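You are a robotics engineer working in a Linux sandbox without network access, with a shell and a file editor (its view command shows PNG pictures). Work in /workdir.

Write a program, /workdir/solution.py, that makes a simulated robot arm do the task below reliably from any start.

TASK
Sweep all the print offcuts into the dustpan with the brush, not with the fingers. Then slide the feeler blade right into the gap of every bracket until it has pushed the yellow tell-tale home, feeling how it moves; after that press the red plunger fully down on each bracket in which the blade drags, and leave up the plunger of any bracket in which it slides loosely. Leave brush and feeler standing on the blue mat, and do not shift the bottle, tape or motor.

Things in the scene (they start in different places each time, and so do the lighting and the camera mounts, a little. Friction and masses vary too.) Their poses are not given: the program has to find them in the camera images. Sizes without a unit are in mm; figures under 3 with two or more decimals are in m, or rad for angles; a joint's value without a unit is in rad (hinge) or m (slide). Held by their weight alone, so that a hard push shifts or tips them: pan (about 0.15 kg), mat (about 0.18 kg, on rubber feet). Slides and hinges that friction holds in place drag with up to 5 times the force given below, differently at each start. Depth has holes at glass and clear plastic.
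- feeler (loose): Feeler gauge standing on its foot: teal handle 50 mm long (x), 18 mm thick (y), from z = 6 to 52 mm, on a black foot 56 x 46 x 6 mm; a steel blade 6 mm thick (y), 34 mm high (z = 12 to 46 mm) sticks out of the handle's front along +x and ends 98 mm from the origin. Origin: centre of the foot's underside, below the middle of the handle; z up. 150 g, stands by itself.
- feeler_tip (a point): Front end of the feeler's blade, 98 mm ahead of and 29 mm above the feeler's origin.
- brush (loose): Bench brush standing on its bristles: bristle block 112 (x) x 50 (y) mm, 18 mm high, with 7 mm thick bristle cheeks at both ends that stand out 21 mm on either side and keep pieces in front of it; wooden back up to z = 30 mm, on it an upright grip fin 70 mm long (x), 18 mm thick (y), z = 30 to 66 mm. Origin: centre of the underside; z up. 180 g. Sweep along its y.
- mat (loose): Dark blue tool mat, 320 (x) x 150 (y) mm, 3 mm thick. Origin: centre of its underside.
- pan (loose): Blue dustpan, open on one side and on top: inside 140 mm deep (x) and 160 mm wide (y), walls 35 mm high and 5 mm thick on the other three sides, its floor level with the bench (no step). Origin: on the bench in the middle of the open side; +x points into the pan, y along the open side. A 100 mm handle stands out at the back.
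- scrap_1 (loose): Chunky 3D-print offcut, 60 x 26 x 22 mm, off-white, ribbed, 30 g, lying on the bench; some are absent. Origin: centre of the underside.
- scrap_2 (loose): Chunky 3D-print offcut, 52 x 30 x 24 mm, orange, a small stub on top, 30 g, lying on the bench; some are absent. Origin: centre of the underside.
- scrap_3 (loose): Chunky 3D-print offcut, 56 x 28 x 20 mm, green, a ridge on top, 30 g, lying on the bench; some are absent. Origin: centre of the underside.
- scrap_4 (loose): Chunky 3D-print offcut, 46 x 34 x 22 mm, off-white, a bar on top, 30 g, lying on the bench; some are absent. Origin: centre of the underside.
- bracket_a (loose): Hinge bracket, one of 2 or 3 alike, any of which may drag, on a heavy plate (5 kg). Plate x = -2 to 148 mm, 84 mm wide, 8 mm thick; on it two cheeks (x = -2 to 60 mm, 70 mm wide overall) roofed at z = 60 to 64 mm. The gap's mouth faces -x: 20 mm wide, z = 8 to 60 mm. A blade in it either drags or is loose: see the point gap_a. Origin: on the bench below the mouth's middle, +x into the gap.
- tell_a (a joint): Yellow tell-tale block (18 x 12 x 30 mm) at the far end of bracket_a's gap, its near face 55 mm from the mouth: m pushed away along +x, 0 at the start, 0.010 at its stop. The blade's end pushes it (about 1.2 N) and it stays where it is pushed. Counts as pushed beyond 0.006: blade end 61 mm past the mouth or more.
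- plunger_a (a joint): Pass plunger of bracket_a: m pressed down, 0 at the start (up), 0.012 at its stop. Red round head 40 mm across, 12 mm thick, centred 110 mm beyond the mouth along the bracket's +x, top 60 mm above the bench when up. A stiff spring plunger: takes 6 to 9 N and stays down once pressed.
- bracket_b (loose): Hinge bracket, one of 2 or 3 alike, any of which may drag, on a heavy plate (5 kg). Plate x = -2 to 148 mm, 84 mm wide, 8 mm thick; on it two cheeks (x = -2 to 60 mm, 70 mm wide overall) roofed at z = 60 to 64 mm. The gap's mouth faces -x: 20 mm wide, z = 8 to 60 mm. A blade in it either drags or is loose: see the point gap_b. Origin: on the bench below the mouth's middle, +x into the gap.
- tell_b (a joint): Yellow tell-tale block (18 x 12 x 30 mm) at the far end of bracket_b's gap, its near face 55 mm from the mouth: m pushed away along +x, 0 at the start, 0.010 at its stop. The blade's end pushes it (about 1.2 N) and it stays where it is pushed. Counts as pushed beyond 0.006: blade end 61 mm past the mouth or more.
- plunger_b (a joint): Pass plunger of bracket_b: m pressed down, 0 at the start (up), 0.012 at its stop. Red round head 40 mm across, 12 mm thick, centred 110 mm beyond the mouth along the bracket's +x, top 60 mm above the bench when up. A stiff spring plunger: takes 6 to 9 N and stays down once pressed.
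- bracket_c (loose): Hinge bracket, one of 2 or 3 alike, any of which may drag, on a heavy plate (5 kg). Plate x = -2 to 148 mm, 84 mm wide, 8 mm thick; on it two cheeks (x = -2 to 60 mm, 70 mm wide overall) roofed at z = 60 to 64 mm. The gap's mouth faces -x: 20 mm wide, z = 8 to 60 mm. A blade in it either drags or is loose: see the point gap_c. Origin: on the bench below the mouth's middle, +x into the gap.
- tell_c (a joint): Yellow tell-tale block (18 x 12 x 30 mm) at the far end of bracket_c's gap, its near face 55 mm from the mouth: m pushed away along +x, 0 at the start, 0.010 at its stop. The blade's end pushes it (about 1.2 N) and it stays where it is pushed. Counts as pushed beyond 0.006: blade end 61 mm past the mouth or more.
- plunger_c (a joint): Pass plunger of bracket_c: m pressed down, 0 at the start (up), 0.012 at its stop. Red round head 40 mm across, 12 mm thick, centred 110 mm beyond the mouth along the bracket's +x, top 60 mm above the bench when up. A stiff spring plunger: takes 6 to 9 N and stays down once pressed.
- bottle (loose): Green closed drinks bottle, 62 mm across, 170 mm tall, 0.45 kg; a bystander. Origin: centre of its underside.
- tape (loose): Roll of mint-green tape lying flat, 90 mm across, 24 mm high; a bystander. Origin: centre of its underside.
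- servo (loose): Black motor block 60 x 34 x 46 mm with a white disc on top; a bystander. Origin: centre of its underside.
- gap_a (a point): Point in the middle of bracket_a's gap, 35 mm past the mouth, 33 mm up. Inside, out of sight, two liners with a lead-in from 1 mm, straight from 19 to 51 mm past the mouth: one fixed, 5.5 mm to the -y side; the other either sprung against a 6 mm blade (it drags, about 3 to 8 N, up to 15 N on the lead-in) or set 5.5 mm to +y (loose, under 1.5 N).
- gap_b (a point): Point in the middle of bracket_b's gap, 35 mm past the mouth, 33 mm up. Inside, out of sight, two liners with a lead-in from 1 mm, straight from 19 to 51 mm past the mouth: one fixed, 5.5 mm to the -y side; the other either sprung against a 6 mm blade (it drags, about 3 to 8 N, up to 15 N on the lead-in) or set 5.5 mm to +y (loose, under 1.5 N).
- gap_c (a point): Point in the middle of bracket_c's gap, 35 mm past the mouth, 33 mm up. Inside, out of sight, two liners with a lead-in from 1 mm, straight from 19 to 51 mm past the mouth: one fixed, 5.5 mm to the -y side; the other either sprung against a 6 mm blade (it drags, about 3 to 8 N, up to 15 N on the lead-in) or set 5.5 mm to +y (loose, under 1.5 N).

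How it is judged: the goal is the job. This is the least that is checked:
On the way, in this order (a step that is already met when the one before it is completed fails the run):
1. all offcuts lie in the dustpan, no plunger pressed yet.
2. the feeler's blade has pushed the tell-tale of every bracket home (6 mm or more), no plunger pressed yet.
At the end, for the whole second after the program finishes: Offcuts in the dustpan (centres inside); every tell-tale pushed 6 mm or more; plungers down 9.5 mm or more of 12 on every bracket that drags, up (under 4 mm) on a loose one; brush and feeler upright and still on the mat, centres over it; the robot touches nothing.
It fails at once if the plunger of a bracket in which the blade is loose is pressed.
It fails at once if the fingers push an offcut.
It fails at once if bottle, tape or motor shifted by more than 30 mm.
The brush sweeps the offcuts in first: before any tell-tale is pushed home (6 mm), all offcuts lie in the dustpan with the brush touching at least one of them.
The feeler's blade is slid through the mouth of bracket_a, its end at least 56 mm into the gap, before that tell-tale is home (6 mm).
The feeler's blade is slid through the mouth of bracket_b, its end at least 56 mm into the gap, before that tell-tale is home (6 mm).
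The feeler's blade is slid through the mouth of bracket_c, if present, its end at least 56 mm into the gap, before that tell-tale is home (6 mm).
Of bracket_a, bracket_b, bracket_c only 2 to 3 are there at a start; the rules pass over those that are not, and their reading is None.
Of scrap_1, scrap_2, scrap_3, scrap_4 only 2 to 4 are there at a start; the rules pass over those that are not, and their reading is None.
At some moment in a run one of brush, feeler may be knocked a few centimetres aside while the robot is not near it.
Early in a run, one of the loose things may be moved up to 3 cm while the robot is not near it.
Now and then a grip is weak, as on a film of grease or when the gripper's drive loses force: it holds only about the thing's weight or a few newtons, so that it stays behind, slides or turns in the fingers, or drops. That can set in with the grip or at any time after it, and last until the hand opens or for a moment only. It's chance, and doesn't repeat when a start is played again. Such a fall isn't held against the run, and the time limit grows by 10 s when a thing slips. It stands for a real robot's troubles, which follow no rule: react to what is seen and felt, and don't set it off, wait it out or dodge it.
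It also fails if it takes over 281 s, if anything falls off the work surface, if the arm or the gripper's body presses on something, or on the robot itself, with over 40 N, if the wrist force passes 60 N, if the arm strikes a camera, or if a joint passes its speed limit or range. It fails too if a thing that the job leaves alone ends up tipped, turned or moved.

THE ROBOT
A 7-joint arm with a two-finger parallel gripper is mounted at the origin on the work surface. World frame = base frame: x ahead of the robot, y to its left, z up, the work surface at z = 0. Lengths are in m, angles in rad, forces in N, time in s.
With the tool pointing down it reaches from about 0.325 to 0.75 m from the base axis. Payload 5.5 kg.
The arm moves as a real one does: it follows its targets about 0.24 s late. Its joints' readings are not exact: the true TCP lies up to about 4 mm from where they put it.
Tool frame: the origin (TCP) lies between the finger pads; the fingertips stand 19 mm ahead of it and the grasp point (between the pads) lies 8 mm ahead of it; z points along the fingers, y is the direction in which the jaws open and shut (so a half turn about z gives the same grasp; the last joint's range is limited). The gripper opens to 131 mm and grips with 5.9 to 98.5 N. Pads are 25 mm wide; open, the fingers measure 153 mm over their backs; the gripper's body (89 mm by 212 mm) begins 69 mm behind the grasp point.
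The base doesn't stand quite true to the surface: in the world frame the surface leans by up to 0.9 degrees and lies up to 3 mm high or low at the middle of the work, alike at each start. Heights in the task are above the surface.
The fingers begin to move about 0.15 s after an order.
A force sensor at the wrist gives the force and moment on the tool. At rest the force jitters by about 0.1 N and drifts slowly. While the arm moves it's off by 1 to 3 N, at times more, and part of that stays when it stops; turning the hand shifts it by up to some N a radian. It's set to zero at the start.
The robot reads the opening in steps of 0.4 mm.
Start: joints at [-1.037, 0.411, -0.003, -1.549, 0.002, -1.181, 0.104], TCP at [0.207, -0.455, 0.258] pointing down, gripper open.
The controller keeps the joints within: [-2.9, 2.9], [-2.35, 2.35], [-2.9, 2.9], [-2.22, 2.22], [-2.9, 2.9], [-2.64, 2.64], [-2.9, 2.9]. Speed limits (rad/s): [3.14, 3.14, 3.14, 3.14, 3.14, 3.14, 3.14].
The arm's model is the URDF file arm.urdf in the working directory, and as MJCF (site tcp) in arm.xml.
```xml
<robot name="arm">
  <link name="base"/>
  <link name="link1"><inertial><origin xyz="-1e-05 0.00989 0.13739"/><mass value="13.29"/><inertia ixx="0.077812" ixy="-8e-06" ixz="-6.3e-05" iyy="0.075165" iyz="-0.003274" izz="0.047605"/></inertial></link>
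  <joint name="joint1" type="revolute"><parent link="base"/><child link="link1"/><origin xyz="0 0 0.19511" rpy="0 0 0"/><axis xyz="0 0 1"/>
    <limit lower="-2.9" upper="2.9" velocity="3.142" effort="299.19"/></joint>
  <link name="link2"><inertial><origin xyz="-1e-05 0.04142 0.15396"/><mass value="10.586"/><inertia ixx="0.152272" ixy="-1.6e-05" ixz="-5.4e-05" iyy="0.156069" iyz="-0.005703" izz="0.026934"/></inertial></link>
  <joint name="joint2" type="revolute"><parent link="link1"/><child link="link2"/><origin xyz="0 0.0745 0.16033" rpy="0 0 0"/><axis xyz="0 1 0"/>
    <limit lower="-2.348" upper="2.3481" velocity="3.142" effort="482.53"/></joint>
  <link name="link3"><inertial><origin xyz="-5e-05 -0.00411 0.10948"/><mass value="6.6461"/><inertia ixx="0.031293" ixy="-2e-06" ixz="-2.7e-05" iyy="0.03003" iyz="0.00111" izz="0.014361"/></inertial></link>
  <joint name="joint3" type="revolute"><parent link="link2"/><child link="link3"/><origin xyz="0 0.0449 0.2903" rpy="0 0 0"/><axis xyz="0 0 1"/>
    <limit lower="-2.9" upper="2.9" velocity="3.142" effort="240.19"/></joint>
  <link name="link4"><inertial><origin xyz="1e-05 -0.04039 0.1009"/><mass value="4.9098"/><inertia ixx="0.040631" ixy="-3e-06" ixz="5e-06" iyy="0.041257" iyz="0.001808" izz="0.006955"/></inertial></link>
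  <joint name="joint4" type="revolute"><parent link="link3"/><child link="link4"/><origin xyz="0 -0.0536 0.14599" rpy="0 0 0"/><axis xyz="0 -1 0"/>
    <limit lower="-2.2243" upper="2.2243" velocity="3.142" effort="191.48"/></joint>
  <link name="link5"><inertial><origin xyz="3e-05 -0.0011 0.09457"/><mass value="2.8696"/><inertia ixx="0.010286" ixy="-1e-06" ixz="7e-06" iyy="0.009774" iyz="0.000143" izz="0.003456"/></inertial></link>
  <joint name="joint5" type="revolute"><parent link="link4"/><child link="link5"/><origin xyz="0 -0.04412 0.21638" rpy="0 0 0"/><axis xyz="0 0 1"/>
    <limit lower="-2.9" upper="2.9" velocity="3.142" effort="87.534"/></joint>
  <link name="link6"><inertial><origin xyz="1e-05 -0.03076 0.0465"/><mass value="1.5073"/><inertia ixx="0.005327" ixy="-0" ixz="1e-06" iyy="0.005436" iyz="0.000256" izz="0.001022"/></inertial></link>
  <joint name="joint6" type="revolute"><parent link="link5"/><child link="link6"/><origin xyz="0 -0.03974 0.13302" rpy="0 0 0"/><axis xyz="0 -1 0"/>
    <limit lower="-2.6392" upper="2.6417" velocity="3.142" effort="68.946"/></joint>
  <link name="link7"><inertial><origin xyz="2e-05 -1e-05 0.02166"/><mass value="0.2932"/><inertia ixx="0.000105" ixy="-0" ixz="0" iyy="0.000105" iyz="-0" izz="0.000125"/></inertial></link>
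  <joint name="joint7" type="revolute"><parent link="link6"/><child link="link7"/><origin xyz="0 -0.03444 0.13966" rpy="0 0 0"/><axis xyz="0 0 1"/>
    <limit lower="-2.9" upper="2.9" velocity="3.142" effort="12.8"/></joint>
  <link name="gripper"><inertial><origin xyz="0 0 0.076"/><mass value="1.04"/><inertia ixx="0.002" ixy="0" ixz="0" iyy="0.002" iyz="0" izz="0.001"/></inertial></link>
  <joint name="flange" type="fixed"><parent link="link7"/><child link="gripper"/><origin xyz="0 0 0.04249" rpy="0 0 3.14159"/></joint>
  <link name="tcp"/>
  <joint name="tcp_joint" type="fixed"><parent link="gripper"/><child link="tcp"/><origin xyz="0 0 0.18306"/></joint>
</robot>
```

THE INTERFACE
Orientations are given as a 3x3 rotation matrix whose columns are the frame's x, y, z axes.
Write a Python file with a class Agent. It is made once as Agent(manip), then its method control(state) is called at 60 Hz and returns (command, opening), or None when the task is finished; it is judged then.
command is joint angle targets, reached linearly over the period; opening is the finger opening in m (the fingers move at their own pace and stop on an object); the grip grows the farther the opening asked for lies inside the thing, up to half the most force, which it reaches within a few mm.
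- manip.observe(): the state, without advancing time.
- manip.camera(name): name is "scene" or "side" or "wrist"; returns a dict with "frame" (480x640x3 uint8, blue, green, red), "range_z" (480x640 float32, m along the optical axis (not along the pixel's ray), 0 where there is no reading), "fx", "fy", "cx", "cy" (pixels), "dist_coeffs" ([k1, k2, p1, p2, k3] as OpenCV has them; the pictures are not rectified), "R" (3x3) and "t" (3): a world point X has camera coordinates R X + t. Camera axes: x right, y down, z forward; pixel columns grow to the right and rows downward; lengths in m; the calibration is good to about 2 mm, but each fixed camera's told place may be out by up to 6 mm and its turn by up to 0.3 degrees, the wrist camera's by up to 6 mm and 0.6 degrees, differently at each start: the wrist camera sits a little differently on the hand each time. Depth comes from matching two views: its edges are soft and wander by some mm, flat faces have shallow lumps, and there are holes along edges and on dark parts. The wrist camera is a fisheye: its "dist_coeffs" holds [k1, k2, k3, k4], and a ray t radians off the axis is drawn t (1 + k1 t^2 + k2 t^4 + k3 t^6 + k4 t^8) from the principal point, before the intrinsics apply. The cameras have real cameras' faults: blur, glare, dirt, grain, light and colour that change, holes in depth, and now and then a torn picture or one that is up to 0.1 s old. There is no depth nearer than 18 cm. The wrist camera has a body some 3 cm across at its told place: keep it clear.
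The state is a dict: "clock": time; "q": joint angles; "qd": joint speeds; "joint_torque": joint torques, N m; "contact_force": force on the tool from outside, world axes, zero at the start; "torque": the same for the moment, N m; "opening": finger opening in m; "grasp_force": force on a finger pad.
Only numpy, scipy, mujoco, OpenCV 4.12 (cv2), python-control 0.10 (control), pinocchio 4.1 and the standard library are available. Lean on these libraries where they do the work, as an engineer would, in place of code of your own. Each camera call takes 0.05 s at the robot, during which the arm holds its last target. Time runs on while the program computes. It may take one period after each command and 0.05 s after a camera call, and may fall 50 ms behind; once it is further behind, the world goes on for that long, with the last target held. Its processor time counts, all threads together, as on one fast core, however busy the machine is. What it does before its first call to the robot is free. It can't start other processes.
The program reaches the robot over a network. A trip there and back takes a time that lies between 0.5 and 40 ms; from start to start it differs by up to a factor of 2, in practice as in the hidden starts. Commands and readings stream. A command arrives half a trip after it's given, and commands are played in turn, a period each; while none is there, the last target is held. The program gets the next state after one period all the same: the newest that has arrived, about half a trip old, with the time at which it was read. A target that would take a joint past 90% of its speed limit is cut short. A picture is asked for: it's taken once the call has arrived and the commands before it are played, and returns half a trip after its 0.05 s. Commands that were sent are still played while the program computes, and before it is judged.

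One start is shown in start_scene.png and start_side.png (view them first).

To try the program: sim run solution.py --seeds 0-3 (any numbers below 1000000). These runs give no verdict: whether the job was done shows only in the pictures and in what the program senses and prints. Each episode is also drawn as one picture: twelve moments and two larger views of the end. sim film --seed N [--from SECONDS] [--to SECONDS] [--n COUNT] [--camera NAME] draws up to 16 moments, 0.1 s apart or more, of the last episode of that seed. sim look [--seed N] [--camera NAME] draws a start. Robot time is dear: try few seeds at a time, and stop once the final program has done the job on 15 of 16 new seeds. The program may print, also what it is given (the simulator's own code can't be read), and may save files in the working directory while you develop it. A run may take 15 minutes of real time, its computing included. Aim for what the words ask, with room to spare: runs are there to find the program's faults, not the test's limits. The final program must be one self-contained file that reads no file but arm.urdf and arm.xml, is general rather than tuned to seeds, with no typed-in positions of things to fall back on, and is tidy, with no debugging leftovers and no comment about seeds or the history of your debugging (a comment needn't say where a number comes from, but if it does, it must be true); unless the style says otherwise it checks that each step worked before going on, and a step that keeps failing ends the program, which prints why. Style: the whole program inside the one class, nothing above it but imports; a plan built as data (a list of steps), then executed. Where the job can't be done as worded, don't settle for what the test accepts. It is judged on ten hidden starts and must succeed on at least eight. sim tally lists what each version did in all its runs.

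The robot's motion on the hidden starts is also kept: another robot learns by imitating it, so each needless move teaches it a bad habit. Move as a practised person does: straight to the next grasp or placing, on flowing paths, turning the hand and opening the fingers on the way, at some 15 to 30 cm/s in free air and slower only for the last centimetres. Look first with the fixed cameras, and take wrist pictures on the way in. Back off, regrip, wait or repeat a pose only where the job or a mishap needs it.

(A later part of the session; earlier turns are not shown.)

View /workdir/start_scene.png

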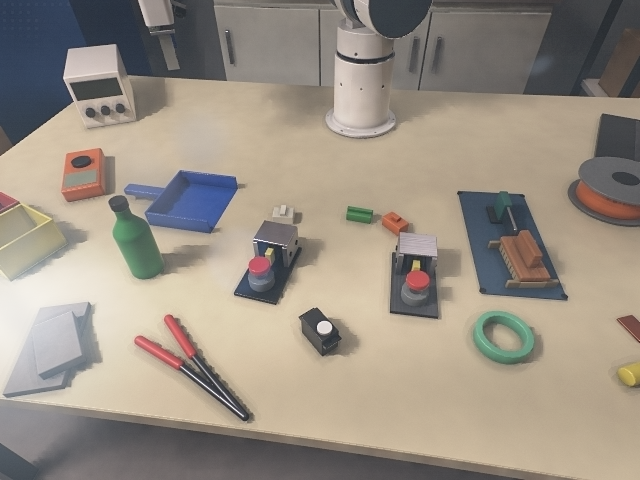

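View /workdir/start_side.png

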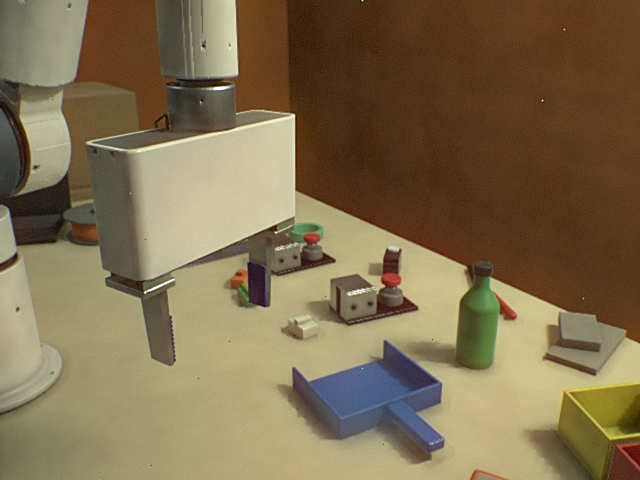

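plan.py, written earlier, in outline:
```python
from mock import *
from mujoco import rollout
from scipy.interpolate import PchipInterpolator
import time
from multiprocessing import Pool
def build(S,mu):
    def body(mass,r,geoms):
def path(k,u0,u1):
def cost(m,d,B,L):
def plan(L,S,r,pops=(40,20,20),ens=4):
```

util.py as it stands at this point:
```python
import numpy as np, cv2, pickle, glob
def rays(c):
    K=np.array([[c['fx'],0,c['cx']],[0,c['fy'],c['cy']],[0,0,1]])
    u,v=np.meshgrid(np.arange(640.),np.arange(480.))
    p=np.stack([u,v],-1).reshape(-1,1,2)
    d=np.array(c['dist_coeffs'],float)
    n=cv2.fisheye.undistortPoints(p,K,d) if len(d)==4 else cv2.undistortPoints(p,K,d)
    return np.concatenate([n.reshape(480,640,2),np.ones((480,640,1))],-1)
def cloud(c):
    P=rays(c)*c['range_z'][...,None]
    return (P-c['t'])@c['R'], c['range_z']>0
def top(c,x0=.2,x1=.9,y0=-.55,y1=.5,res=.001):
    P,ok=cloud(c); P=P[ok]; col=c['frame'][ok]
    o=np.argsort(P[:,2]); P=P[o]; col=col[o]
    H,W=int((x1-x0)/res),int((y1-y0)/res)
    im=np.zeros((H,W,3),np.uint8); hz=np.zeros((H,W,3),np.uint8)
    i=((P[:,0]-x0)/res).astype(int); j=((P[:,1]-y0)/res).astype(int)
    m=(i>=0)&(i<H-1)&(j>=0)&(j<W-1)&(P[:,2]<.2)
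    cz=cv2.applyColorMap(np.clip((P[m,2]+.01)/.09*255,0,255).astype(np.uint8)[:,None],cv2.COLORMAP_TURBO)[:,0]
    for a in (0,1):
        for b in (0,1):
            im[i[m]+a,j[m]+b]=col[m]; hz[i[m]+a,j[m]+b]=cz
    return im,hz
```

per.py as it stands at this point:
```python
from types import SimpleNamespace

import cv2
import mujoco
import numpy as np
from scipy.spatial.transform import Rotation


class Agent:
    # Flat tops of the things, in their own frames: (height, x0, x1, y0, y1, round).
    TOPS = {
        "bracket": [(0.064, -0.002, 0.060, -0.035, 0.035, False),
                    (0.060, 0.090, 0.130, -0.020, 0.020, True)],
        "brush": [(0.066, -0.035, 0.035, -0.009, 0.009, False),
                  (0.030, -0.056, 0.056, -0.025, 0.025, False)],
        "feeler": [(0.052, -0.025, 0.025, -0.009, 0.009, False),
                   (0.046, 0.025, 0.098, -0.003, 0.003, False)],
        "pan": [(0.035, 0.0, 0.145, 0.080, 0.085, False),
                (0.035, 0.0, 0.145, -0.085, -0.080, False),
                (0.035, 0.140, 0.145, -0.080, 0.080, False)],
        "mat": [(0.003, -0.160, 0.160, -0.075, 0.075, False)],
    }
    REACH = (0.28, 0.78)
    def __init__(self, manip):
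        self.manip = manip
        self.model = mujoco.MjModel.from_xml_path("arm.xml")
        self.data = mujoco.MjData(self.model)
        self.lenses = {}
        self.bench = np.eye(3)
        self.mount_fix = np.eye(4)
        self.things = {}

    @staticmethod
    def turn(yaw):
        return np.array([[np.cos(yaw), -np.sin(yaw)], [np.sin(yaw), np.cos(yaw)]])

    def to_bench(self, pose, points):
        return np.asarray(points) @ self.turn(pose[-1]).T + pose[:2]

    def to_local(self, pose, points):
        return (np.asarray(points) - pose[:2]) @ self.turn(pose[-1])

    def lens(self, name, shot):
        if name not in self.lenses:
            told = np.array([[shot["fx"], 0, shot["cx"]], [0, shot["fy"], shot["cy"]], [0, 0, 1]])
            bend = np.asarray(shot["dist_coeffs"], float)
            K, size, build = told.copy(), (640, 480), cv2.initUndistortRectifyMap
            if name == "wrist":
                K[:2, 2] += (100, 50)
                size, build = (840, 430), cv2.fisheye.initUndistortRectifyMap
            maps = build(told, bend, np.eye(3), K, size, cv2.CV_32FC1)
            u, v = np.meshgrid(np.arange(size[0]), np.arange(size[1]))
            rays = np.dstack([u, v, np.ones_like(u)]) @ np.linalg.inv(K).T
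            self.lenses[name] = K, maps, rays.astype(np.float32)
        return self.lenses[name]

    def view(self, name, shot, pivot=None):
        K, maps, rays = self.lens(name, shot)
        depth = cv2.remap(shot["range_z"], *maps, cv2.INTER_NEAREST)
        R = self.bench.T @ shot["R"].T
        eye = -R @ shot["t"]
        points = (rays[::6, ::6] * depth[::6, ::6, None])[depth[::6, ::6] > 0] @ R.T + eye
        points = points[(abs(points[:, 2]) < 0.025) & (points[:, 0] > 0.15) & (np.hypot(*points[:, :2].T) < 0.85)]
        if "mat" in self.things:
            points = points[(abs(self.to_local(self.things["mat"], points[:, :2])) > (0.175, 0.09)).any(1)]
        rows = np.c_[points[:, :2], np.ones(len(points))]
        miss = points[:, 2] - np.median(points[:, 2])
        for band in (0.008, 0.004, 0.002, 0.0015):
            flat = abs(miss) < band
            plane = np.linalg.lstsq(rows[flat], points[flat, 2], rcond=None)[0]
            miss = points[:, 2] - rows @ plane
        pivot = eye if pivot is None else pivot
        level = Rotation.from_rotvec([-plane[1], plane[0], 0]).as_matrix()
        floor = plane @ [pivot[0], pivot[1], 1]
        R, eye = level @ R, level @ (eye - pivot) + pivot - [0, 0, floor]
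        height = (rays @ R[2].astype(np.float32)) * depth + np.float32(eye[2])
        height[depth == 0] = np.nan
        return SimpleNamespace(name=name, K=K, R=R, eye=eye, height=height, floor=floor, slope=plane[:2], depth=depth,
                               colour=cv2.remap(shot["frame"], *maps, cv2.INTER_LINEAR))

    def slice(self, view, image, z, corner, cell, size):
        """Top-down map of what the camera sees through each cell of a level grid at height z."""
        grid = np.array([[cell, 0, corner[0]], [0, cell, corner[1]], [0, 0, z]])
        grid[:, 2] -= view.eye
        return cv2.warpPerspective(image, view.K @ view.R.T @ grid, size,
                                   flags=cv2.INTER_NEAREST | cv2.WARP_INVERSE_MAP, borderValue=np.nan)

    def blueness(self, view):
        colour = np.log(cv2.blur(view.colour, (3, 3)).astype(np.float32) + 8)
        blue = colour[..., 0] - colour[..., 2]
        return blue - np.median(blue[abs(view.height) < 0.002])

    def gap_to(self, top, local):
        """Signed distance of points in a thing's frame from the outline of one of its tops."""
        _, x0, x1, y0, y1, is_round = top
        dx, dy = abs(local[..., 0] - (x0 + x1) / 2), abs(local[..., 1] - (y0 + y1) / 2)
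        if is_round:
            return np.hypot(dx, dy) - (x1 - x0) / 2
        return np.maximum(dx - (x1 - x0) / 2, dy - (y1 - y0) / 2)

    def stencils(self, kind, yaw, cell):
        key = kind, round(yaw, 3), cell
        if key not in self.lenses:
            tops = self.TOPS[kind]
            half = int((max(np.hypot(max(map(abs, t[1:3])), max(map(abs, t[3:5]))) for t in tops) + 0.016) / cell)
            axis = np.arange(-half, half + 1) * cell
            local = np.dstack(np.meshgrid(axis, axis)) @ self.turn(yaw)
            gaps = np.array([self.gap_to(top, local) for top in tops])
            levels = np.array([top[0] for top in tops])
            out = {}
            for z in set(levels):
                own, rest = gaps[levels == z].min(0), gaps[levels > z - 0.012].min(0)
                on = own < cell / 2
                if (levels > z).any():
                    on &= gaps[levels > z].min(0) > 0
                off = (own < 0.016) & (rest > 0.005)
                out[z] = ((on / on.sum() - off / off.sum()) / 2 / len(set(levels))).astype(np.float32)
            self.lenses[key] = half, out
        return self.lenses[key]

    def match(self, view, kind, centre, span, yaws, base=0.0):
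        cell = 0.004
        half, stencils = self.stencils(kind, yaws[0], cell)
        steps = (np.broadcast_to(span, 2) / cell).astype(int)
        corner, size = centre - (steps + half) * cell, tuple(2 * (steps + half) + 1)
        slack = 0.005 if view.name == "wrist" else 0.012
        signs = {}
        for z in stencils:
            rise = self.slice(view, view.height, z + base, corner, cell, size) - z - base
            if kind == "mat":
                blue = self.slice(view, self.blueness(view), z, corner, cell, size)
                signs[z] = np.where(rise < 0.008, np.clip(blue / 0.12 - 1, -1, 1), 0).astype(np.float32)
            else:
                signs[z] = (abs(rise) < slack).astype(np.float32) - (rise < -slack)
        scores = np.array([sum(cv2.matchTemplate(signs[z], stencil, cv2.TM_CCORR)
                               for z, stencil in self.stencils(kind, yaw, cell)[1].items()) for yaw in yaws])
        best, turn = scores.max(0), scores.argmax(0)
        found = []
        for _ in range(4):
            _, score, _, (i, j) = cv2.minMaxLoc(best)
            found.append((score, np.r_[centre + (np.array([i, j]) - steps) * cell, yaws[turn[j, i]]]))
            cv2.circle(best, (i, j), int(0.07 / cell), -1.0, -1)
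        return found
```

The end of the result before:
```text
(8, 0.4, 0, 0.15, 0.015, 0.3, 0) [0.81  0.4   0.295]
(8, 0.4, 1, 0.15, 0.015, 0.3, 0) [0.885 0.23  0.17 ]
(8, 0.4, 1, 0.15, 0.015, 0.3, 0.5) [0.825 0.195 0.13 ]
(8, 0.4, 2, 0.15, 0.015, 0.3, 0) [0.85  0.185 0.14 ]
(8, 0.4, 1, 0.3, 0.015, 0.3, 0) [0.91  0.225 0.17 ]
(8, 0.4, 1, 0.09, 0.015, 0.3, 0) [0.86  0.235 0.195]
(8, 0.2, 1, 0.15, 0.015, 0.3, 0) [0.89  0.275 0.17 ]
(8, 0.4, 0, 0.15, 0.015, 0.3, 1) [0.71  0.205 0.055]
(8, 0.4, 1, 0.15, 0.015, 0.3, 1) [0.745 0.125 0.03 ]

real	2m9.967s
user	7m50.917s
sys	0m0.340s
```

```bash
cd /workdir; cat > plan2.py <<'E'
from plan import *
def plan2(L,S,r,start=None,pops=(40,20,20),ens=4,K=5,sdy=.12,warm=None):
    M=[build(S,mu) for mu in np.linspace(.35,.9,ens)];D=[mujoco.MjData(m) for m in M]
    u0=L[:,0].min()-.08 if start is None else start[0];u1=.005
    us=np.linspace(u0,u1,K)
    mean=np.c_[np.interp(us,[-.13,-.06],[L[:,1].mean(),0]),np.zeros(K)];sd=np.tile([.018,sdy],(K,1));sd[-1]=[.008,.06]
    if start is not None:
        mean=np.c_[np.interp(us,warm[:,0],warm[:,1]),np.interp(us,warm[:,0],warm[:,2]+np.pi/2)];sd[0]=0
    base=mean.copy();pool=[]
    noise=[r.normal(0,1,L.shape)*[.002,.002,.05] for _ in M]
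    for it,n in enumerate(pops):
        for j in range(n):
            k=mean+sd*r.normal(size=sd.shape)*(j>0);B=path(k,u0,u1)
            cs=[];bound=sorted(p[0] for p in pool)[2] if len(pool)>5 else 9
            reg=.03*np.abs(np.diff(k-base,axis=0)*[1,.1]).sum()
            for m,d,e in zip(M,D,noise):
                cs.append(cost(m,d,B,L+e))
                if sum(c for c,_ in cs)/ens+reg>bound:break
            else: pool.append((np.mean([c for c,_ in cs])+reg,k,int(np.median([i for _,i in cs]))))
        pool.sort(key=lambda p:p[0]);mean=np.mean([p[1] for p in pool[:3]],0);sd*=.6
        if pool[0][0]<.001:break
    return path(pool[0][1],u0,u1),pool[0][0]
def trial(a):
    n,k,(looks,kw)=a;r=np.random.default_rng(1000*n+k)
    w=World(*layout(r,n),mu=r.uniform(.3,.8),mub=r.uniform(.5,1));pan=w.pan();off=np.r_[r.normal(size=2)*.002,0]
    def look(): P=w.scraps();return np.c_[w.local(P[:,:2]),P[:,2]-pan[2]]+r.normal(size=P.shape)*[.002,.002,.05]+off
    W=lambda b:np.r_[b[:2]@turn(pan[2]).T+pan[:2],b[2]+pan[2]]
    t=time.process_time();B,c=plan2(look(),w.S,r,**kw);t=time.process_time()-t
    w.put(W(B[0]));looks=list(looks);i=1
    while i<len(B):
        b=B[i];w.go(W(b));i+=1
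        if looks and b[0]>looks[0]:
            looks.pop(0);B,c=plan2(look(),w.S,r,b,K=4,warm=B,sdy=.2);i=1
        if max(w.local(w.corners(i))[:,0].max() for i in range(w.n))>.137:break
    L=w.local(w.scraps()[:,:2]);ok=(L[:,0]>.005).all()&(abs(L[:,1])<.08).all();mv=np.hypot(*(w.pan()-w.pan0)[:2])
    return ok,mv>.005,mv>.015,t
if __name__=='__main__':
  with Pool(4) as p:
    for par in [((),dict(pops=(60,40,30),ens=10)),((-.17,),{}),((-.21,),{}),((-.22,-.14),{})]:
        print(par,np.mean(p.map(trial,[(4,k,par) for k in range(120)]),0),flush=True)
E
time OMP_NUM_THREADS=1 python3 plan2.py
```

```text
((), {'pops': (60, 40, 30), 'ens': 10}) [0.86666667 0.15833333 0.06666667 2.41494648]
((-0.17,), {}) [0.85       0.11666667 0.05       0.7537072 ]
((-0.21,), {}) [0.85833333 0.13333333 0.075      0.74827443]
((-0.22, -0.14), {}) [0.88333333 0.1        0.04166667 0.75411978]

real	4m11.595s
user	14m59.651s
sys	0m0.596s
```

```bash
cd /workdir; cat > t2.py <<'E'
from per import *
import pickle,glob
from util import rays
import mujoco
A=Agent(None)
out=[]
for s in range(16):
  d=pickle.load(open(f'd/s{s}.pkl','rb'))
  A.data.qpos[:]=d['st']['q'];mujoco.mj_kinematics(A.model,A.data);p=A.data.site_xpos[0];R=A.data.site_xmat[0].reshape(3,3)
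  for shot in d['wrist']:
    K,maps,_=A.lens('wrist',shot)
    g=cv2.GaussianBlur(cv2.remap(shot['frame'],*maps,cv2.INTER_LINEAR)[...,1:].mean(2).astype(np.float32),(0,0),.8)
    Rc=shot['R']@R;tc=shot['R']@p+shot['t']
    seen=[];told=[]
    for side in (-1,1):
        X=Rc@[.0125,side*.0655,.019]+tc;u=(K@X)[:2]/X[2];i,j=u.round().astype(int)
        w=g[j-30:j+36,i-30:i+31]
        inward=-int(np.sign(u[0]-K[0,2]));w=w[:,::inward]
        dark=w<(np.percentile(w,5)+np.median(w[:,-8:]))/2
        dark=cv2.morphologyEx(dark.astype(np.uint8),cv2.MORPH_OPEN,np.ones((3,3)))
        ys,xs=np.nonzero(dark);k=np.argmax(xs-ys)
        col=np.mean([np.nonzero(r)[0].max() for r in dark[ys[k]+2:ys[k]+14] if r.any()])+.5
        row=np.mean([np.nonzero(c)[0].min() for c in dark[:,xs[k]-3:xs[k]].T if c.any()])-.5
        seen.append([i+inward*(col-30),j+row-30]);told.append(X)
    r=np.c_[seen,[1,1]]@np.linalg.inv(K).T;told=np.array(told)
    P=r*.131/np.linalg.norm(r[0]-r[1])
    e=(told.mean(0)-P.mean(0))@Rc; dd=P[1]-P[0];dt=told[1]-told[0]
    out.append(np.r_[e*1e3,np.degrees(np.arctan(dd[1]/dd[0])-np.arctan(dt[1]/dt[0]))]);print(s,out[-1].round(2))
print(np.mean(out,0))
log,pics=pickle.load(open(glob.glob('d/p1_*')[0],'rb'))
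ims=[]
for tag,c0 in [('brush18',(.52,.24)),('feeler12',(.38,.25)),('br07',(.38,-.18)),('br07',(.38,-.02))]:
    c=[p[4] for p in pics if p[1]==tag][0];v=A.view('wrist',c)
    h=A.slice(v,v.height,.021,c0,.0004,(400,400))
    z=cv2.applyColorMap(np.clip(np.nan_to_num(h-.012)/.025*255,0,255).astype(np.uint8),cv2.COLORMAP_TURBO);z[::25,::5]=255;z[::5,::25]=255;ims.append(z)
cv2.imwrite('m.png',np.hstack(ims))
E
python3 t2.py
```

View /workdir/m.png

```text
0 [ 5.58 -2.55  3.87 -0.14]
0 [ 5.58 -2.57  3.88 -0.14]
1 [ 4.68  2.83  2.54 -0.08]
1 [ 4.68  2.82  2.55 -0.07]
2 [ 6.82 -2.45  0.68  0.39]
2 [ 6.82 -2.46  0.68  0.39]
3 [ 2.08 -1.18  4.52 -0.14]
3 [ 2.07 -1.17  4.52 -0.14]
4 [ 0.9  -1.31 -2.28 -0.15]
4 [ 0.87 -1.33 -2.17 -0.14]
5 [-1.84 -2.77 -0.34  0.45]
5 [-1.84 -2.8  -0.34  0.46]
6 [ 2.7  -2.93  6.17  0.06]
6 [ 2.72 -2.92  6.12  0.06]
7 [ 2.86  0.17  3.55 -0.14]
7 [ 2.86  0.18  3.55 -0.14]
8 [3.72 0.46 3.04 0.45]
8 [3.72 0.46 3.04 0.45]
9 [ 1.91 -3.82  3.6   0.26]
9 [ 1.9  -3.78  3.6   0.25]
10 [ 5.58  2.7  -1.11  0.06]
10 [ 5.58  2.68 -1.1   0.06]
11 [ 6.82 -3.58  0.22  0.26]
11 [ 6.86 -3.6   0.11  0.26]
12 [ 0.6  -0.55  5.47  0.05]
12 [ 0.68 -0.54  5.49  0.12]
13 [ 2.3  -4.56  4.51  0.06]
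13 [ 2.08 -4.57  4.52  0.25]
14 [ 4.83 -2.4   2.59  0.06]
14 [ 4.81 -2.41  2.64  0.06]
15 [1.97 4.34 5.56 0.06]
15 [1.97 4.34 5.57 0.06]
[ 3.21422229 -1.10257584  2.66280253  0.10194277]
```

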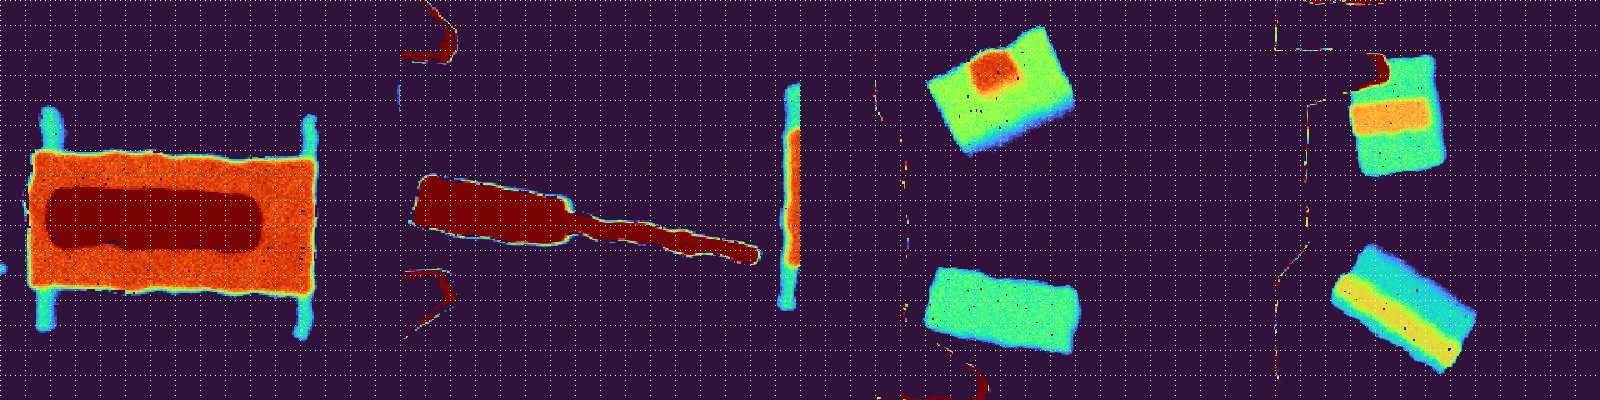

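```bash
cd /workdir; cat > solution.py <<'E'
from collections import deque
from types import SimpleNamespace

import cv2
import mujoco
import numpy as np
from scipy.spatial.transform import Rotation


class Agent:
    """Sweeps the offcuts into the pan, gauges every bracket and presses those that drag.

    Poses live in the bench frame (the world frame, levelled to the bench): a thing's pose is
    (x, y, yaw), the hand's is (x, y, z, yaw). Steps are generators that yield once a period.
    """

    class Mishap(Exception):
        """A step did not work out and has to be tried again."""

    PERIOD = 1 / 60
    TRIES = 4
    FAST, CARRY, NEAR, SWEEP, SLIDE, CREEP = 0.27, 0.22, 0.10, 0.11, 0.035, 0.012
    FINGERTIP = 0.019
    MAT_TOP = 0.003
    BLADE_END = 0.098
    OPEN, SHUT = 0.062, 0.008
    WORK_CENTRE, WORK_SPAN = np.array([0.52, 0.0]), (0.25, 0.50)
    # Where the TCP holds each tool: (x, z) in the tool's frame.
    GRIPS = {"brush": (0.0, 0.057), "feeler": (0.006, 0.041)}
    # Flat tops of the things, in their own frames: (height, x0, x1, y0, y1, is round).
    TOPS = {
        "bracket": [(0.064, -0.002, 0.060, -0.035, 0.035, False),
                    (0.060, 0.090, 0.130, -0.020, 0.020, True)],
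        "brush": [(0.066, -0.035, 0.035, -0.009, 0.009, False),
                  (0.030, -0.056, 0.056, -0.025, 0.025, False)],
        "feeler": [(0.052, -0.025, 0.025, -0.009, 0.009, False),
                   (0.046, 0.025, 0.098, -0.003, 0.003, False)],
        "pan": [(0.035, 0.0, 0.145, 0.080, 0.085, False),
                (0.035, 0.0, 0.145, -0.085, -0.080, False),
                (0.035, 0.140, 0.145, -0.080, 0.080, False)],
        "mat": [(0.003, -0.160, 0.160, -0.075, 0.075, False)],
    }

    def __init__(self, manip):
        cv2.setNumThreads(1)
        self.manip = manip
        self.model = mujoco.MjModel.from_xml_path("arm.xml")
        self.data = mujoco.MjData(self.model)
        self.lenses, self.stencil_store = {}, {}
        self.bench = np.eye(3)
        self.floor = 0.0
        self.mount_fix = np.eye(3), np.zeros(3)
        self.things, self.brackets, self.drags = {}, [], {}
        self.held = None
        self.opening = 0.131
        self.state = self.target = self.joints = None
        self.trim = np.zeros(4)
        self.smoothers = [deque(maxlen=16), deque(maxlen=7)]
        self.forces = deque(maxlen=12)
        self.tare = np.zeros(3)
        self.runner = self.execute()

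    # ------------------------------------------------------------------ plan

    def make_plan(self):
        brackets = range(len(self.brackets))
        return [("take", "brush"), ("sweep",), ("stow", "brush"),
                ("take", "feeler"), *[("gauge", i) for i in brackets], ("stow", "feeler"),
                *[("press", i) for i in brackets], ("finish",)]

    def execute(self):
        self.survey()
        for name, *args in self.make_plan():
            self.say(name, *args)
            yield from getattr(self, name)(*args)

    def control(self, state):
        self.state = state
        self.forces.append(self.bench.T @ state["contact_force"])
        try:
            next(self.runner)
        except StopIteration:
            return None
        pose = self.target + [0, 0, self.floor, 0]
        for smoother in self.smoothers:
            smoother.append(pose)
            pose = np.mean(smoother, axis=0)
        return self.solve(pose + self.trim), self.opening

    def say(self, *words):
        print(f"{self.state['clock']:6.1f} s:", *words)

    # ----------------------------------------------------------------- steps

    def survey(self):
        scene, side, wrist = (self.manip.camera(name) for name in ("scene", "side", "wrist"))
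        slope = np.mean([self.view("scene", scene).slope, self.view("side", side).slope], axis=0)
        self.bench = Rotation.from_rotvec([slope[1], -slope[0], 0]).as_matrix()
        self.calibrate_wrist(wrist)
        self.floor = self.view("wrist", wrist).floor
        self.joints = np.array(self.state["q"])
        self.halt()
        view = self.view("scene", scene)
        ahead = np.arange(-0.6, 0.61, 0.1)
        everywhere = self.WORK_CENTRE, self.WORK_SPAN
        for tool in self.GRIPS:
            self.things[tool] = self.match(view, tool, *everywhere, ahead, self.MAT_TOP)[0][1]
        between = (self.things["brush"][:2] + self.things["feeler"][:2]) / 2
        self.things["mat"] = self.match(view, "mat", between, 0.06, np.arange(-0.3, 0.31, 0.03))[0][1]
        self.things["pan"] = self.match(view, "pan", *everywhere, ahead / 2 - np.pi / 2)[0][1]
        found = [pose for score, pose in self.match(view, "bracket", *everywhere, ahead) if score > 0.58]
        self.brackets = sorted(found, key=lambda pose: -pose[1])
        self.say({k: v.round(3) for k, v in self.things.items()}, np.round(self.brackets, 3))

    def take(self, tool):
        self.opening = self.OPEN
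        above = self.grip_pose(tool, self.things[tool], 0.0)
        above[2] = 0.16
        start = self.target.copy()
        if start[2] > 0.2:
            mid = (start + above) / 2
            yield from self.glide([mid], self.FAST)
            self.look("wrist")
            yield from self.glide([above], self.FAST)
        else:
            yield from self.glide([self.at_height(start, 0.16), above], self.CARRY, 0.05)
        yield from self.glide([self.at_height(above, 0.115)], 0.08)
        view = self.look("wrist")
        self.things[tool] = self.find(view, tool, self.things[tool], self.MAT_TOP)
        grip = self.grip_pose(tool, self.things[tool], self.MAT_TOP)
        yield from self.glide([self.at_height(grip, 0.10), grip], self.NEAR)
        yield from self.settle(0.15)
        self.opening = self.SHUT
        yield from self.pause(0.55)
        view = self.look("wrist")
        self.floor = view.floor
        hand = self.hand()
        self.target[2] = hand[2]
        self.held = SimpleNamespace(tool=tool, x=self.GRIPS[tool][0], z=hand[2] - self.MAT_TOP)
        self.say("held", self.held, self.state["opening"], self.state["grasp_force"], self.things[tool].round(4), hand.round(4))
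        if tool == "feeler":
            self.say(self.refine(view, tool, self.things[tool], self.MAT_TOP, slice(1, 2)))

    def sweep(self):
        view = self.look("scene")
        scraps = self.find_scraps(view)
        self.say(scraps.round(3))
        pan = self.things["pan"]
        x = scraps[:, 0].mean()
        land = self.carry_pose([x, scraps[:, 1].max() + 0.09, 0.0], 0.003)
        top = self.held.z + 0.095
        yield from self.glide([self.at_height(self.target, top), self.at_height(land, top),
                               self.at_height(land, land[2] + 0.03)], self.CARRY, 0.04)
        self.look("wrist")
        yield from self.glide([land], self.NEAR)
        yaw = pan[2] + np.pi / 2
        for goal in ([x, 0.0, 0.0], [x, -0.06, 0.0], [x, -0.12, 0.0], [*self.to_bench(pan, [-0.1, 0]), yaw], [*self.to_bench(pan, [-0.05, 0]), yaw], [*self.to_bench(pan, [0.0, 0]), yaw]):
            if goal[1] < self.target[1]:
                yield from self.glide([self.carry_pose(goal, 0.003)], self.SWEEP)
                for name in ("wrist", "scene", "side"):
                    self.look(name)
        yield from self.settle(0.2)
        back = self.carry_pose([*self.to_bench(pan, [-0.03, 0]), yaw], 0.05)
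        yield from self.glide([back], self.NEAR)
        self.look("wrist")

    def stow(self, tool):
        spot = self.things[tool]
        down = self.carry_pose(spot, self.MAT_TOP)
        top = self.held.z + (0.095 if tool == "brush" else 0.02)
        way = [self.at_height(self.target, top)] if tool == "brush" else []
        yield from self.glide(way + [self.at_height(down, top), self.at_height(down, down[2] + 0.015)], self.CARRY, 0.04)
        yield from self.glide([down], 0.05)
        yield from self.settle(0.15)
        self.opening, self.held = self.OPEN, None
        yield from self.pause(0.25)

    def gauge(self, index):
        pose = self.brackets[index]

        def tip_at(depth, lift=0.005):
            return self.carry_pose([*self.to_bench(pose, [depth - self.BLADE_END, 0]), pose[2]], lift)
        if index == 0:
            yield from self.glide([self.at_height(self.target, self.target[2] + 0.02), tip_at(-0.035, 0.02), tip_at(-0.02)], self.CARRY)
        else:
            yield from self.glide([tip_at(-0.035), tip_at(-0.02)], self.CARRY)
        yield from self.settle(0.3)
        view = self.look("wrist")
        for _ in range(2):
            pose = self.refine(view, "bracket", pose, 0.0, slice(0, 1), 0.010)[0]
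        self.say(self.brackets[index].round(4), pose.round(4))
        self.brackets[index] = pose
        yield from self.glide([tip_at(-0.008)], self.SLIDE)
        self.tare = self.force(12) + self.tare
        axis = np.r_[self.turn(pose[2])[:, 0], 0]
        side = np.r_[self.turn(pose[2])[:, 1], 0]

        def comply():
            push = self.force(3) @ side
            self.trim[:3] += side * np.clip(0.0012 * (push - np.clip(push, -1, 1)), -0.01, 0.01) * self.PERIOD
            return -self.force(3) @ axis > 22
        if not (yield from self.glide([tip_at(0.055)], self.SLIDE, watch=comply)):
            yield from self.glide([tip_at(0.072)], self.CREEP, watch=comply)
        self.halt()
        yield from self.pause(0.3)
        self.look("wrist")
        self.look("scene")
        yield from self.glide([self.target - np.r_[axis * 0.075, 0]], self.SLIDE, watch=lambda: comply() and False)
        yield from self.glide([tip_at(-0.035)], self.NEAR)
        self.drags[index] = index == 0

    def press(self, index):
        if not self.drags[index]:
            return
        pose = self.brackets[index]
        above = np.r_[self.to_bench(pose, [0.11, 0]), 0.13, pose[2]]
        yield from self.glide([self.at_height(self.target, 0.13)], self.CARRY)
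        self.opening = 0.0
        yield from self.glide([above, self.at_height(above, 0.088)], self.CARRY)
        yield from self.settle(0.3)
        self.tare = self.force(12) + self.tare
        yield from self.glide([self.at_height(above, 0.058)], self.CREEP, watch=lambda: self.force(3)[2] > 18)
        self.halt()
        yield from self.pause(0.3)
        yield from self.glide([above], self.NEAR)

    def finish(self):
        yield from self.settle(0.3)
        for name in ("wrist", "scene", "side"):
            self.look(name)

    # ---------------------------------------------------------------- motion

    def tcp(self, joints):
        self.data.qpos[:] = joints
        mujoco.mj_kinematics(self.model, self.data)
        return self.data.site_xpos[0].copy(), self.data.site_xmat[0].reshape(3, 3).copy()

    def hand(self):
        """The hand's measured pose."""
        place, axes = self.tcp(self.state["q"])
        ahead = self.bench.T @ axes[:, 0]
        return np.r_[self.bench.T @ place - [0, 0, self.floor], np.arctan2(ahead[1], ahead[0])]

    def solve(self, pose):
        """Joint angles for a pose, with the arm's spare third joint kept still."""
        axes = self.bench @ Rotation.from_euler("xz", [np.pi, pose[3]]).as_matrix()
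        free, jacobian = [0, 1, 3, 4, 5, 6], np.zeros((6, 7))
        joints = self.joints.copy()
        for _ in range(2):
            place, now = self.tcp(joints)
            mujoco.mj_comPos(self.model, self.data)
            mujoco.mj_jacSite(self.model, self.data, jacobian[:3], jacobian[3:], 0)
            error = np.r_[self.bench @ pose[:3] - place, Rotation.from_matrix(axes @ now.T).as_rotvec()]
            J = jacobian[:, free]
            joints[free] += J.T @ np.linalg.solve(J @ J.T + 1e-5 * np.eye(6), error)
        joints = self.joints + np.clip(joints - self.joints, -2 * self.PERIOD, 2 * self.PERIOD)
        self.joints = np.clip(joints, *(self.model.jnt_range * 0.99).T)
        return self.joints

    def force(self, count):
        return np.mean(list(self.forces)[-count:], axis=0) - self.tare

    @staticmethod
    def at_height(pose, z):
        return np.array([pose[0], pose[1], z, pose[3]])

    def grip_pose(self, tool, pose, base):
        x, z = self.GRIPS[tool]
        return np.r_[self.to_bench(pose, [x, 0]), z + base, pose[2]]

    def carry_pose(self, pose, lift):
        """The hand's pose that puts the held tool at a pose, its underside at a height."""
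        pose = np.asarray(pose)
        return np.r_[self.to_bench(pose, [self.held.x, 0]), self.held.z + lift, pose[2]]

    def glide(self, poses, speed, radius=0.02, watch=None):
        """Runs the target through poses with rounded corners; True if watch() cut it short."""
        scale = np.array([1, 1, 1, 0.2])
        knots = np.vstack([self.target, *poses]) * scale
        path, blend = [knots[0]], np.linspace(0, 1, 12)[:, None]
        for before, corner, after in zip(knots, knots[1:], knots[2:]):
            enter, leave = ((end - corner) * min(0.5, radius / (np.linalg.norm(end - corner) + 1e-9))
                            for end in (before, after))
            path.extend(corner + (1 - blend) ** 2 * enter + blend ** 2 * leave)
        path = np.array(path + [knots[-1]])
        along = np.r_[0, np.cumsum(np.linalg.norm(np.diff(path, axis=0), axis=1))]
        for s in np.linspace(0, along[-1], int(along[-1] / speed / self.PERIOD) + 2)[1:]:
            self.target = np.array([np.interp(s, along, column) for column in path.T]) / scale
            yield
            if watch and watch():
                return True
        return False

    def pause(self, seconds):
        for _ in range(round(seconds / self.PERIOD)):
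            yield

    def settle(self, extra):
        yield from self.pause(sum(smoother.maxlen for smoother in self.smoothers) * self.PERIOD + extra)

    def halt(self):
        """Stops where the hand is now."""
        self.target, self.trim = self.hand(), np.zeros(4)
        for smoother in self.smoothers:
            smoother.extend([self.target + [0, 0, self.floor, 0]] * smoother.maxlen)

    # ------------------------------------------------------------ perception

    @staticmethod
    def turn(yaw):
        return np.array([[np.cos(yaw), -np.sin(yaw)], [np.sin(yaw), np.cos(yaw)]])

    def to_bench(self, pose, points):
        return np.asarray(points) @ self.turn(pose[-1]).T + pose[:2]

    def to_local(self, pose, points):
        return (np.asarray(points) - pose[:2]) @ self.turn(pose[-1])

    def lens(self, name, shot):
        """Pinhole matrix, rectifying maps and pixel rays of a camera."""
        if name not in self.lenses:
            told = np.array([[shot["fx"], 0, shot["cx"]], [0, shot["fy"], shot["cy"]], [0, 0, 1]])
            K, size, build = told.copy(), (640, 480), cv2.initUndistortRectifyMap
            if name == "wrist":
                K[:2, 2] += (100, 50)
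                size, build = (840, 430), cv2.fisheye.initUndistortRectifyMap
            maps = build(told, np.asarray(shot["dist_coeffs"], float), np.eye(3), K, size, cv2.CV_32FC1)
            u, v = np.meshgrid(np.arange(size[0]), np.arange(size[1]))
            rays = np.dstack([u, v, np.ones_like(u)]) @ np.linalg.inv(K).T
            self.lenses[name] = K, maps, rays.astype(np.float32)
        return self.lenses[name]

    def calibrate_wrist(self, shot):
        """Finds how the wrist camera really sits from the front corners of the two dark pads."""
        K, maps, _ = self.lens("wrist", shot)
        grey = cv2.remap(shot["frame"], *maps, cv2.INTER_LINEAR)[..., 1:].mean(2, dtype=np.float32)
        grey = cv2.GaussianBlur(grey, (0, 0), 0.8)
        place, axes = self.tcp(self.state["q"])
        pads = np.array([[0.011, side * self.state["opening"] / 2, 0.018] for side in (-1, 1)])
        told = (pads @ axes.T + place) @ shot["R"].T + shot["t"]
        pixels = []
        for i, j, _ in np.round(told @ K.T / told[:, 2:]).astype(int):
            inward = 1 if i < K[0, 2] else -1
            patch = grey[j - 30:j + 36, i - 30:i + 31][:, ::inward]
            dark = patch < (np.percentile(patch, 5) + np.median(patch[:, -8:])) / 2
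            dark = cv2.morphologyEx(dark.astype(np.uint8), cv2.MORPH_OPEN, np.ones((3, 3)))
            rows, columns = np.nonzero(dark)
            corner = np.argmax(columns - rows)
            row, column = rows[corner], columns[corner]
            face = columns[(rows >= row + 2) & (rows < row + 14)].max(initial=column) - 0.5
            top = rows[(columns < column) & (columns >= column - 3)].min(initial=row) - 0.5
            pixels.append([i + inward * (face - 30), j + top - 30, 1])
        seen = pixels @ np.linalg.inv(K).T
        seen *= self.state["opening"] / np.linalg.norm(seen[0] - seen[1])
        self.mount_fix = np.eye(3), told.mean(0) - seen.mean(0)

    def look(self, name):
        return self.view(name, self.manip.camera(name))

    def view(self, name, shot):
        """A rectified picture with every pixel's height, levelled on the bench that it shows."""
        K, maps, rays = self.lens(name, shot)
        depth = cv2.remap(shot["range_z"], *maps, cv2.INTER_NEAREST)
        R = self.bench.T @ shot["R"].T
        pivot = eye = -R @ shot["t"]
        if name == "wrist":
            eye = eye + R @ self.mount_fix[1]
            pivot = eye + R @ [0, 0.025, 0.18]
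        points = (rays[::6, ::6] * depth[::6, ::6, None])[depth[::6, ::6] > 0] @ R.T + eye
        points = points[(abs(points[:, 2]) < 0.025) & (np.hypot(*points[:, :2].T) < 0.85)]
        if "mat" in self.things:
            points = points[(abs(self.to_local(self.things["mat"], points[:, :2])) > (0.175, 0.09)).any(1)]
        rows = np.c_[points[:, :2], np.ones(len(points))]
        miss = points[:, 2] - np.median(points[:, 2])
        for band in (0.008, 0.004, 0.002, 0.0015):
            flat = abs(miss) < band
            plane = np.linalg.lstsq(rows[flat], points[flat, 2], rcond=None)[0]
            miss = points[:, 2] - rows @ plane
        level = Rotation.from_rotvec([-plane[1], plane[0], 0]).as_matrix()
        floor = plane @ [pivot[0], pivot[1], 1]
        R, eye = level @ R, level @ (eye - pivot) + pivot - [0, 0, floor]
        height = (rays @ R[2].astype(np.float32)) * depth + np.float32(eye[2])
        height[depth == 0] = np.nan
        return SimpleNamespace(name=name, K=K, R=R, eye=eye, height=height, floor=floor, slope=plane[:2],
                               colour=cv2.remap(shot["frame"], *maps, cv2.INTER_LINEAR))

    @staticmethod
    def slice(view, image, z, corner, cell, size):
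        """Top-down map of what the camera sees through the cells of a level grid at height z."""
        grid = np.array([[cell, 0, corner[0]], [0, cell, corner[1]], [0, 0, z]])
        grid[:, 2] -= view.eye
        return cv2.warpPerspective(image, view.K @ view.R.T @ grid, size, borderValue=np.nan,
                                   flags=cv2.INTER_NEAREST | cv2.WARP_INVERSE_MAP)

    @staticmethod
    def blueness(view):
        colour = np.log(cv2.blur(view.colour, (3, 3)).astype(np.float32) + 8)
        blue = colour[..., 0] - colour[..., 2]
        return blue - np.median(blue[abs(view.height) < 0.002])

    @staticmethod
    def gap_to(top, local):
        """Signed distance of points in a thing's frame from the outline of one of its tops."""
        _, x0, x1, y0, y1, is_round = top
        dx, dy = abs(local[..., 0] - (x0 + x1) / 2), abs(local[..., 1] - (y0 + y1) / 2)
        if is_round:
            return np.hypot(dx, dy) - (x1 - x0) / 2
        return np.maximum(dx - (x1 - x0) / 2, dy - (y1 - y0) / 2)

    def stencils(self, kind, yaw, cell):
        """For each level of a thing, weights that are positive on its tops and negative around."""
        key = kind, round(yaw, 3), cell
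        if key not in self.stencil_store:
            tops = self.TOPS[kind]
            half = int((max(np.hypot(max(map(abs, t[1:3])), max(map(abs, t[3:5]))) for t in tops) + 0.016) / cell)
            axis = np.arange(-half, half + 1) * cell
            local = np.dstack(np.meshgrid(axis, axis)) @ self.turn(yaw)
            gaps = np.array([self.gap_to(top, local) for top in tops])
            levels = np.array([top[0] for top in tops])
            weights = {}
            for z in set(levels):
                own = gaps[levels == z].min(0)
                on = (own < cell / 2) & (gaps[levels > z].min(0, initial=1) > 0)
                off = (own < 0.016) & (gaps[levels > z - 0.012].min(0) > 0.005)
                weights[z] = ((on / on.sum() - off / off.sum()) / 2 / len(set(levels))).astype(np.float32)
            self.stencil_store[key] = half, weights
        return self.stencil_store[key]

    def match(self, view, kind, centre, span, yaws, base=0.0):
        """The best few (score, pose) of a kind of thing within span of a centre."""
        cell = 0.004
        half, stencils = self.stencils(kind, yaws[0], cell)
        steps = (np.broadcast_to(span, 2) / cell).astype(int)
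        grid = centre - (steps + half) * cell, cell, tuple(2 * (steps + half) + 1)
        slack = 0.005 if view.name == "wrist" else 0.012
        signs = {}
        for z in stencils:
            rise = self.slice(view, view.height, z + base, *grid) - z - base
            if kind == "mat":
                blue = self.slice(view, self.blueness(view), z, *grid)
                signs[z] = np.where(rise < 0.008, np.clip(blue / 0.1 - 1, -1, 1), 0).astype(np.float32)
            else:
                signs[z] = (abs(rise) < slack).astype(np.float32) - (rise < -slack)
        scores = np.array([sum(cv2.matchTemplate(signs[z], weights, cv2.TM_CCORR)
                               for z, weights in self.stencils(kind, yaw, cell)[1].items()) for yaw in yaws])
        best, turns = scores.max(0), scores.argmax(0)
        found = []
        for _ in range(3):
            _, score, _, (i, j) = cv2.minMaxLoc(best)
            found.append((score, np.r_[centre + (np.array([i, j]) - steps) * cell, yaws[turns[j, i]]]))
            cv2.circle(best, (i, j), int(0.07 / cell), -1.0, -1)
        return found

    def refine(self, view, kind, pose, base=0.0, parts=slice(None), reach=0.005):
        """Fits a thing's outline to the edges in a wrist view: (pose, edges found, their scatter)."""
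        spots, normals, levels = [], [], []
        for z, x0, x1, y0, y1, is_round in self.TOPS[kind][parts]:
            middle, half = np.array([x0 + x1, y0 + y1]) / 2, np.array([x1 - x0, y1 - y0]) / 2
            for angle in np.arange(0, 2 * np.pi, np.pi / (24 if is_round else 2)):
                normal, tangent = self.turn(angle).T
                count = 0 if is_round else int((abs(tangent) @ half - 0.002) / 0.0015)
                depth = half[0] if is_round else abs(normal) @ half
                spots.append(middle + depth * normal + np.arange(-count, count + 1)[:, None] * 0.0015 * tangent)
                normals += [normal] * (2 * count + 1)
                levels += [z + base] * (2 * count + 1)
        spots, normals, levels = np.vstack(spots), np.array(normals), np.array(levels)
        offsets, drop = np.arange(-reach, reach + 1e-6, 0.0004), 0.004
        pose = np.array(pose)
        for _ in range(3):
            spot, normal = self.to_bench(pose, spots), normals @ self.turn(pose[2]).T
            facing = ((view.eye[:2] - spot) * normal).sum(1) > 0
            flat = spot[:, None] + offsets[:, None] * normal[:, None]
            probes = np.dstack([flat, np.broadcast_to((levels - drop * facing)[:, None], flat.shape[:2])])
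            seen = (probes - view.eye) @ view.R @ view.K.T
            pixels = (seen[..., :2] / seen[..., 2:]).astype(np.float32)
            height = cv2.remap(view.height, pixels, None, cv2.INTER_NEAREST, borderValue=1.0)
            solid = np.where(np.isnan(height), np.where(seen[..., 2] < 0.185, 1.0, 0.5),
                             height > (levels - drop)[:, None])
            good = (solid[:, :int(reach / 0.0004)].max(1) == 1) & (solid[:, -3:].max(1) == 0) & (height != 1.0).all(1)
            if good.sum() < 10:
                return pose, 0, 1.0
            outermost = len(offsets) - np.argmax(solid[:, ::-1] == 1, axis=1)
            edge = (outermost + (solid * (np.arange(len(offsets)) >= outermost[:, None])).sum(1) - 0.5) * 0.0004 - reach
            lever = spots[:, 0] * normals[:, 1] - spots[:, 1] * normals[:, 0]
            rows, edge = np.c_[normal, lever, np.ones(len(spots))][good], edge[good]
            weight = np.ones(len(edge))
            for _ in range(4):
                step = np.linalg.solve((rows.T * weight) @ rows + np.diag([0.1, 0.1, 2e-4, 0.1]), (rows.T * weight) @ edge)
                miss = edge - rows @ step
                weight = 1 / (1 + (miss / 0.001) ** 2)
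            pose += step[:3]
        return pose, int(good.sum()), float(np.median(abs(miss)))

    def find(self, view, kind, guess, base=0.0):
        yaws = np.round(guess[2], 1) + np.arange(-0.4, 0.41, 0.1)
        score, pose = self.match(view, kind, guess[:2], 0.06, yaws, base)[0]
        fine = self.refine(view, kind, pose, base)
        self.say(kind, guess.round(3), round(score, 2), fine)
        return fine[0]

    def find_scraps(self, view):
        cell, corner = 0.002, np.array([0.34, -0.25])
        height = self.slice(view, view.height, 0.015, corner, cell, (100, 240))
        count, _, stats, centres = cv2.connectedComponentsWithStats(((height > 0.012) & (height < 0.036)).astype(np.uint8))
        return np.array([corner + centres[i] * cell for i in range(1, count) if stats[i, 4] > 120])
E
cat > dev_tail.py <<'E'

import pickle as _pk, os as _os
_Base = Agent
class Agent(_Base):
    def __init__(s, m):
        s._log=[]; s._pics=[]; s._m=m; s._tag=''
        class M:
            def camera(_, n):
                c=m.camera(n); s._pics.append(dict(name=n,shot=c,t=s.state['clock'],q=s.state['q'],tag=s._tag)); return c
            def observe(_): return m.observe()
        super().__init__(M())
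    def say(s,*w):
        s._tag=' '.join(map(str,w))[:24]; super().say(*w)
    def control(s, st):
        try: r=super().control(st)
        except Exception:
            import traceback; print(traceback.format_exc()); r=None
        if r is None:
            print('pid',_os.getpid())
            _pk.dump(dict(log=s._log,pics=s._pics,A={k:getattr(s,k) for k in('bench','mount_fix','things','brackets','floor')}),open(f'd/run_{_os.getpid()}.pkl','wb'))
        else: s._log.append((st['clock'],*s.hand(),*s.target,*st['contact_force'],*st['torque'],st['opening'],st['grasp_force'],*s.trim))
        return r
E
cat > dev.sh <<'E'
#!/bin/bash
cat solution.py dev_tail.py > dev.py
sim run dev.py --seeds $1 > o.txt 2>&1
python3 - <<'P'
import re,os
t=open('o.txt').read()
for b in re.split(r'(?m)^(?=seed \d+: )',t):
    m=re.match(r'seed (\d+):.*?pid (\d+)',b,re.S)
    if m: os.replace(f'd/run_{m[2]}.pkl',f'd/r{m[1]}.pkl')
P
cat o.txt
E
chmod +x dev.sh; time ./dev.sh 0
```

```text
seed 0: stopped at 0.00 s: the program stopped with an error, or used up its computing time (0.0 s)
  peaks (forces smoothed over 0.04 s; joint_speed as a share of its limit): {'wrist_N': 0.0, 'joint_speed': 0.0}
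  printed:
    Traceback (most recent call last):
      File "/workdir/dev.py", line 10, in <module>
        class Agent:
      File "/workdir/dev.py", line 455, in Agent
        def refine(self, view, kind, pose, base=0.0, parts=slice(None), reach=0.005):
                                                           ~~~~~^^^^^^
    TypeError: Agent.slice() missing 5 required positional arguments: 'image', 'z', 'corner', 'cell', and 'size'
1 run

real	0m2.002s
user	0m0.093s
sys	0m0.043s
```

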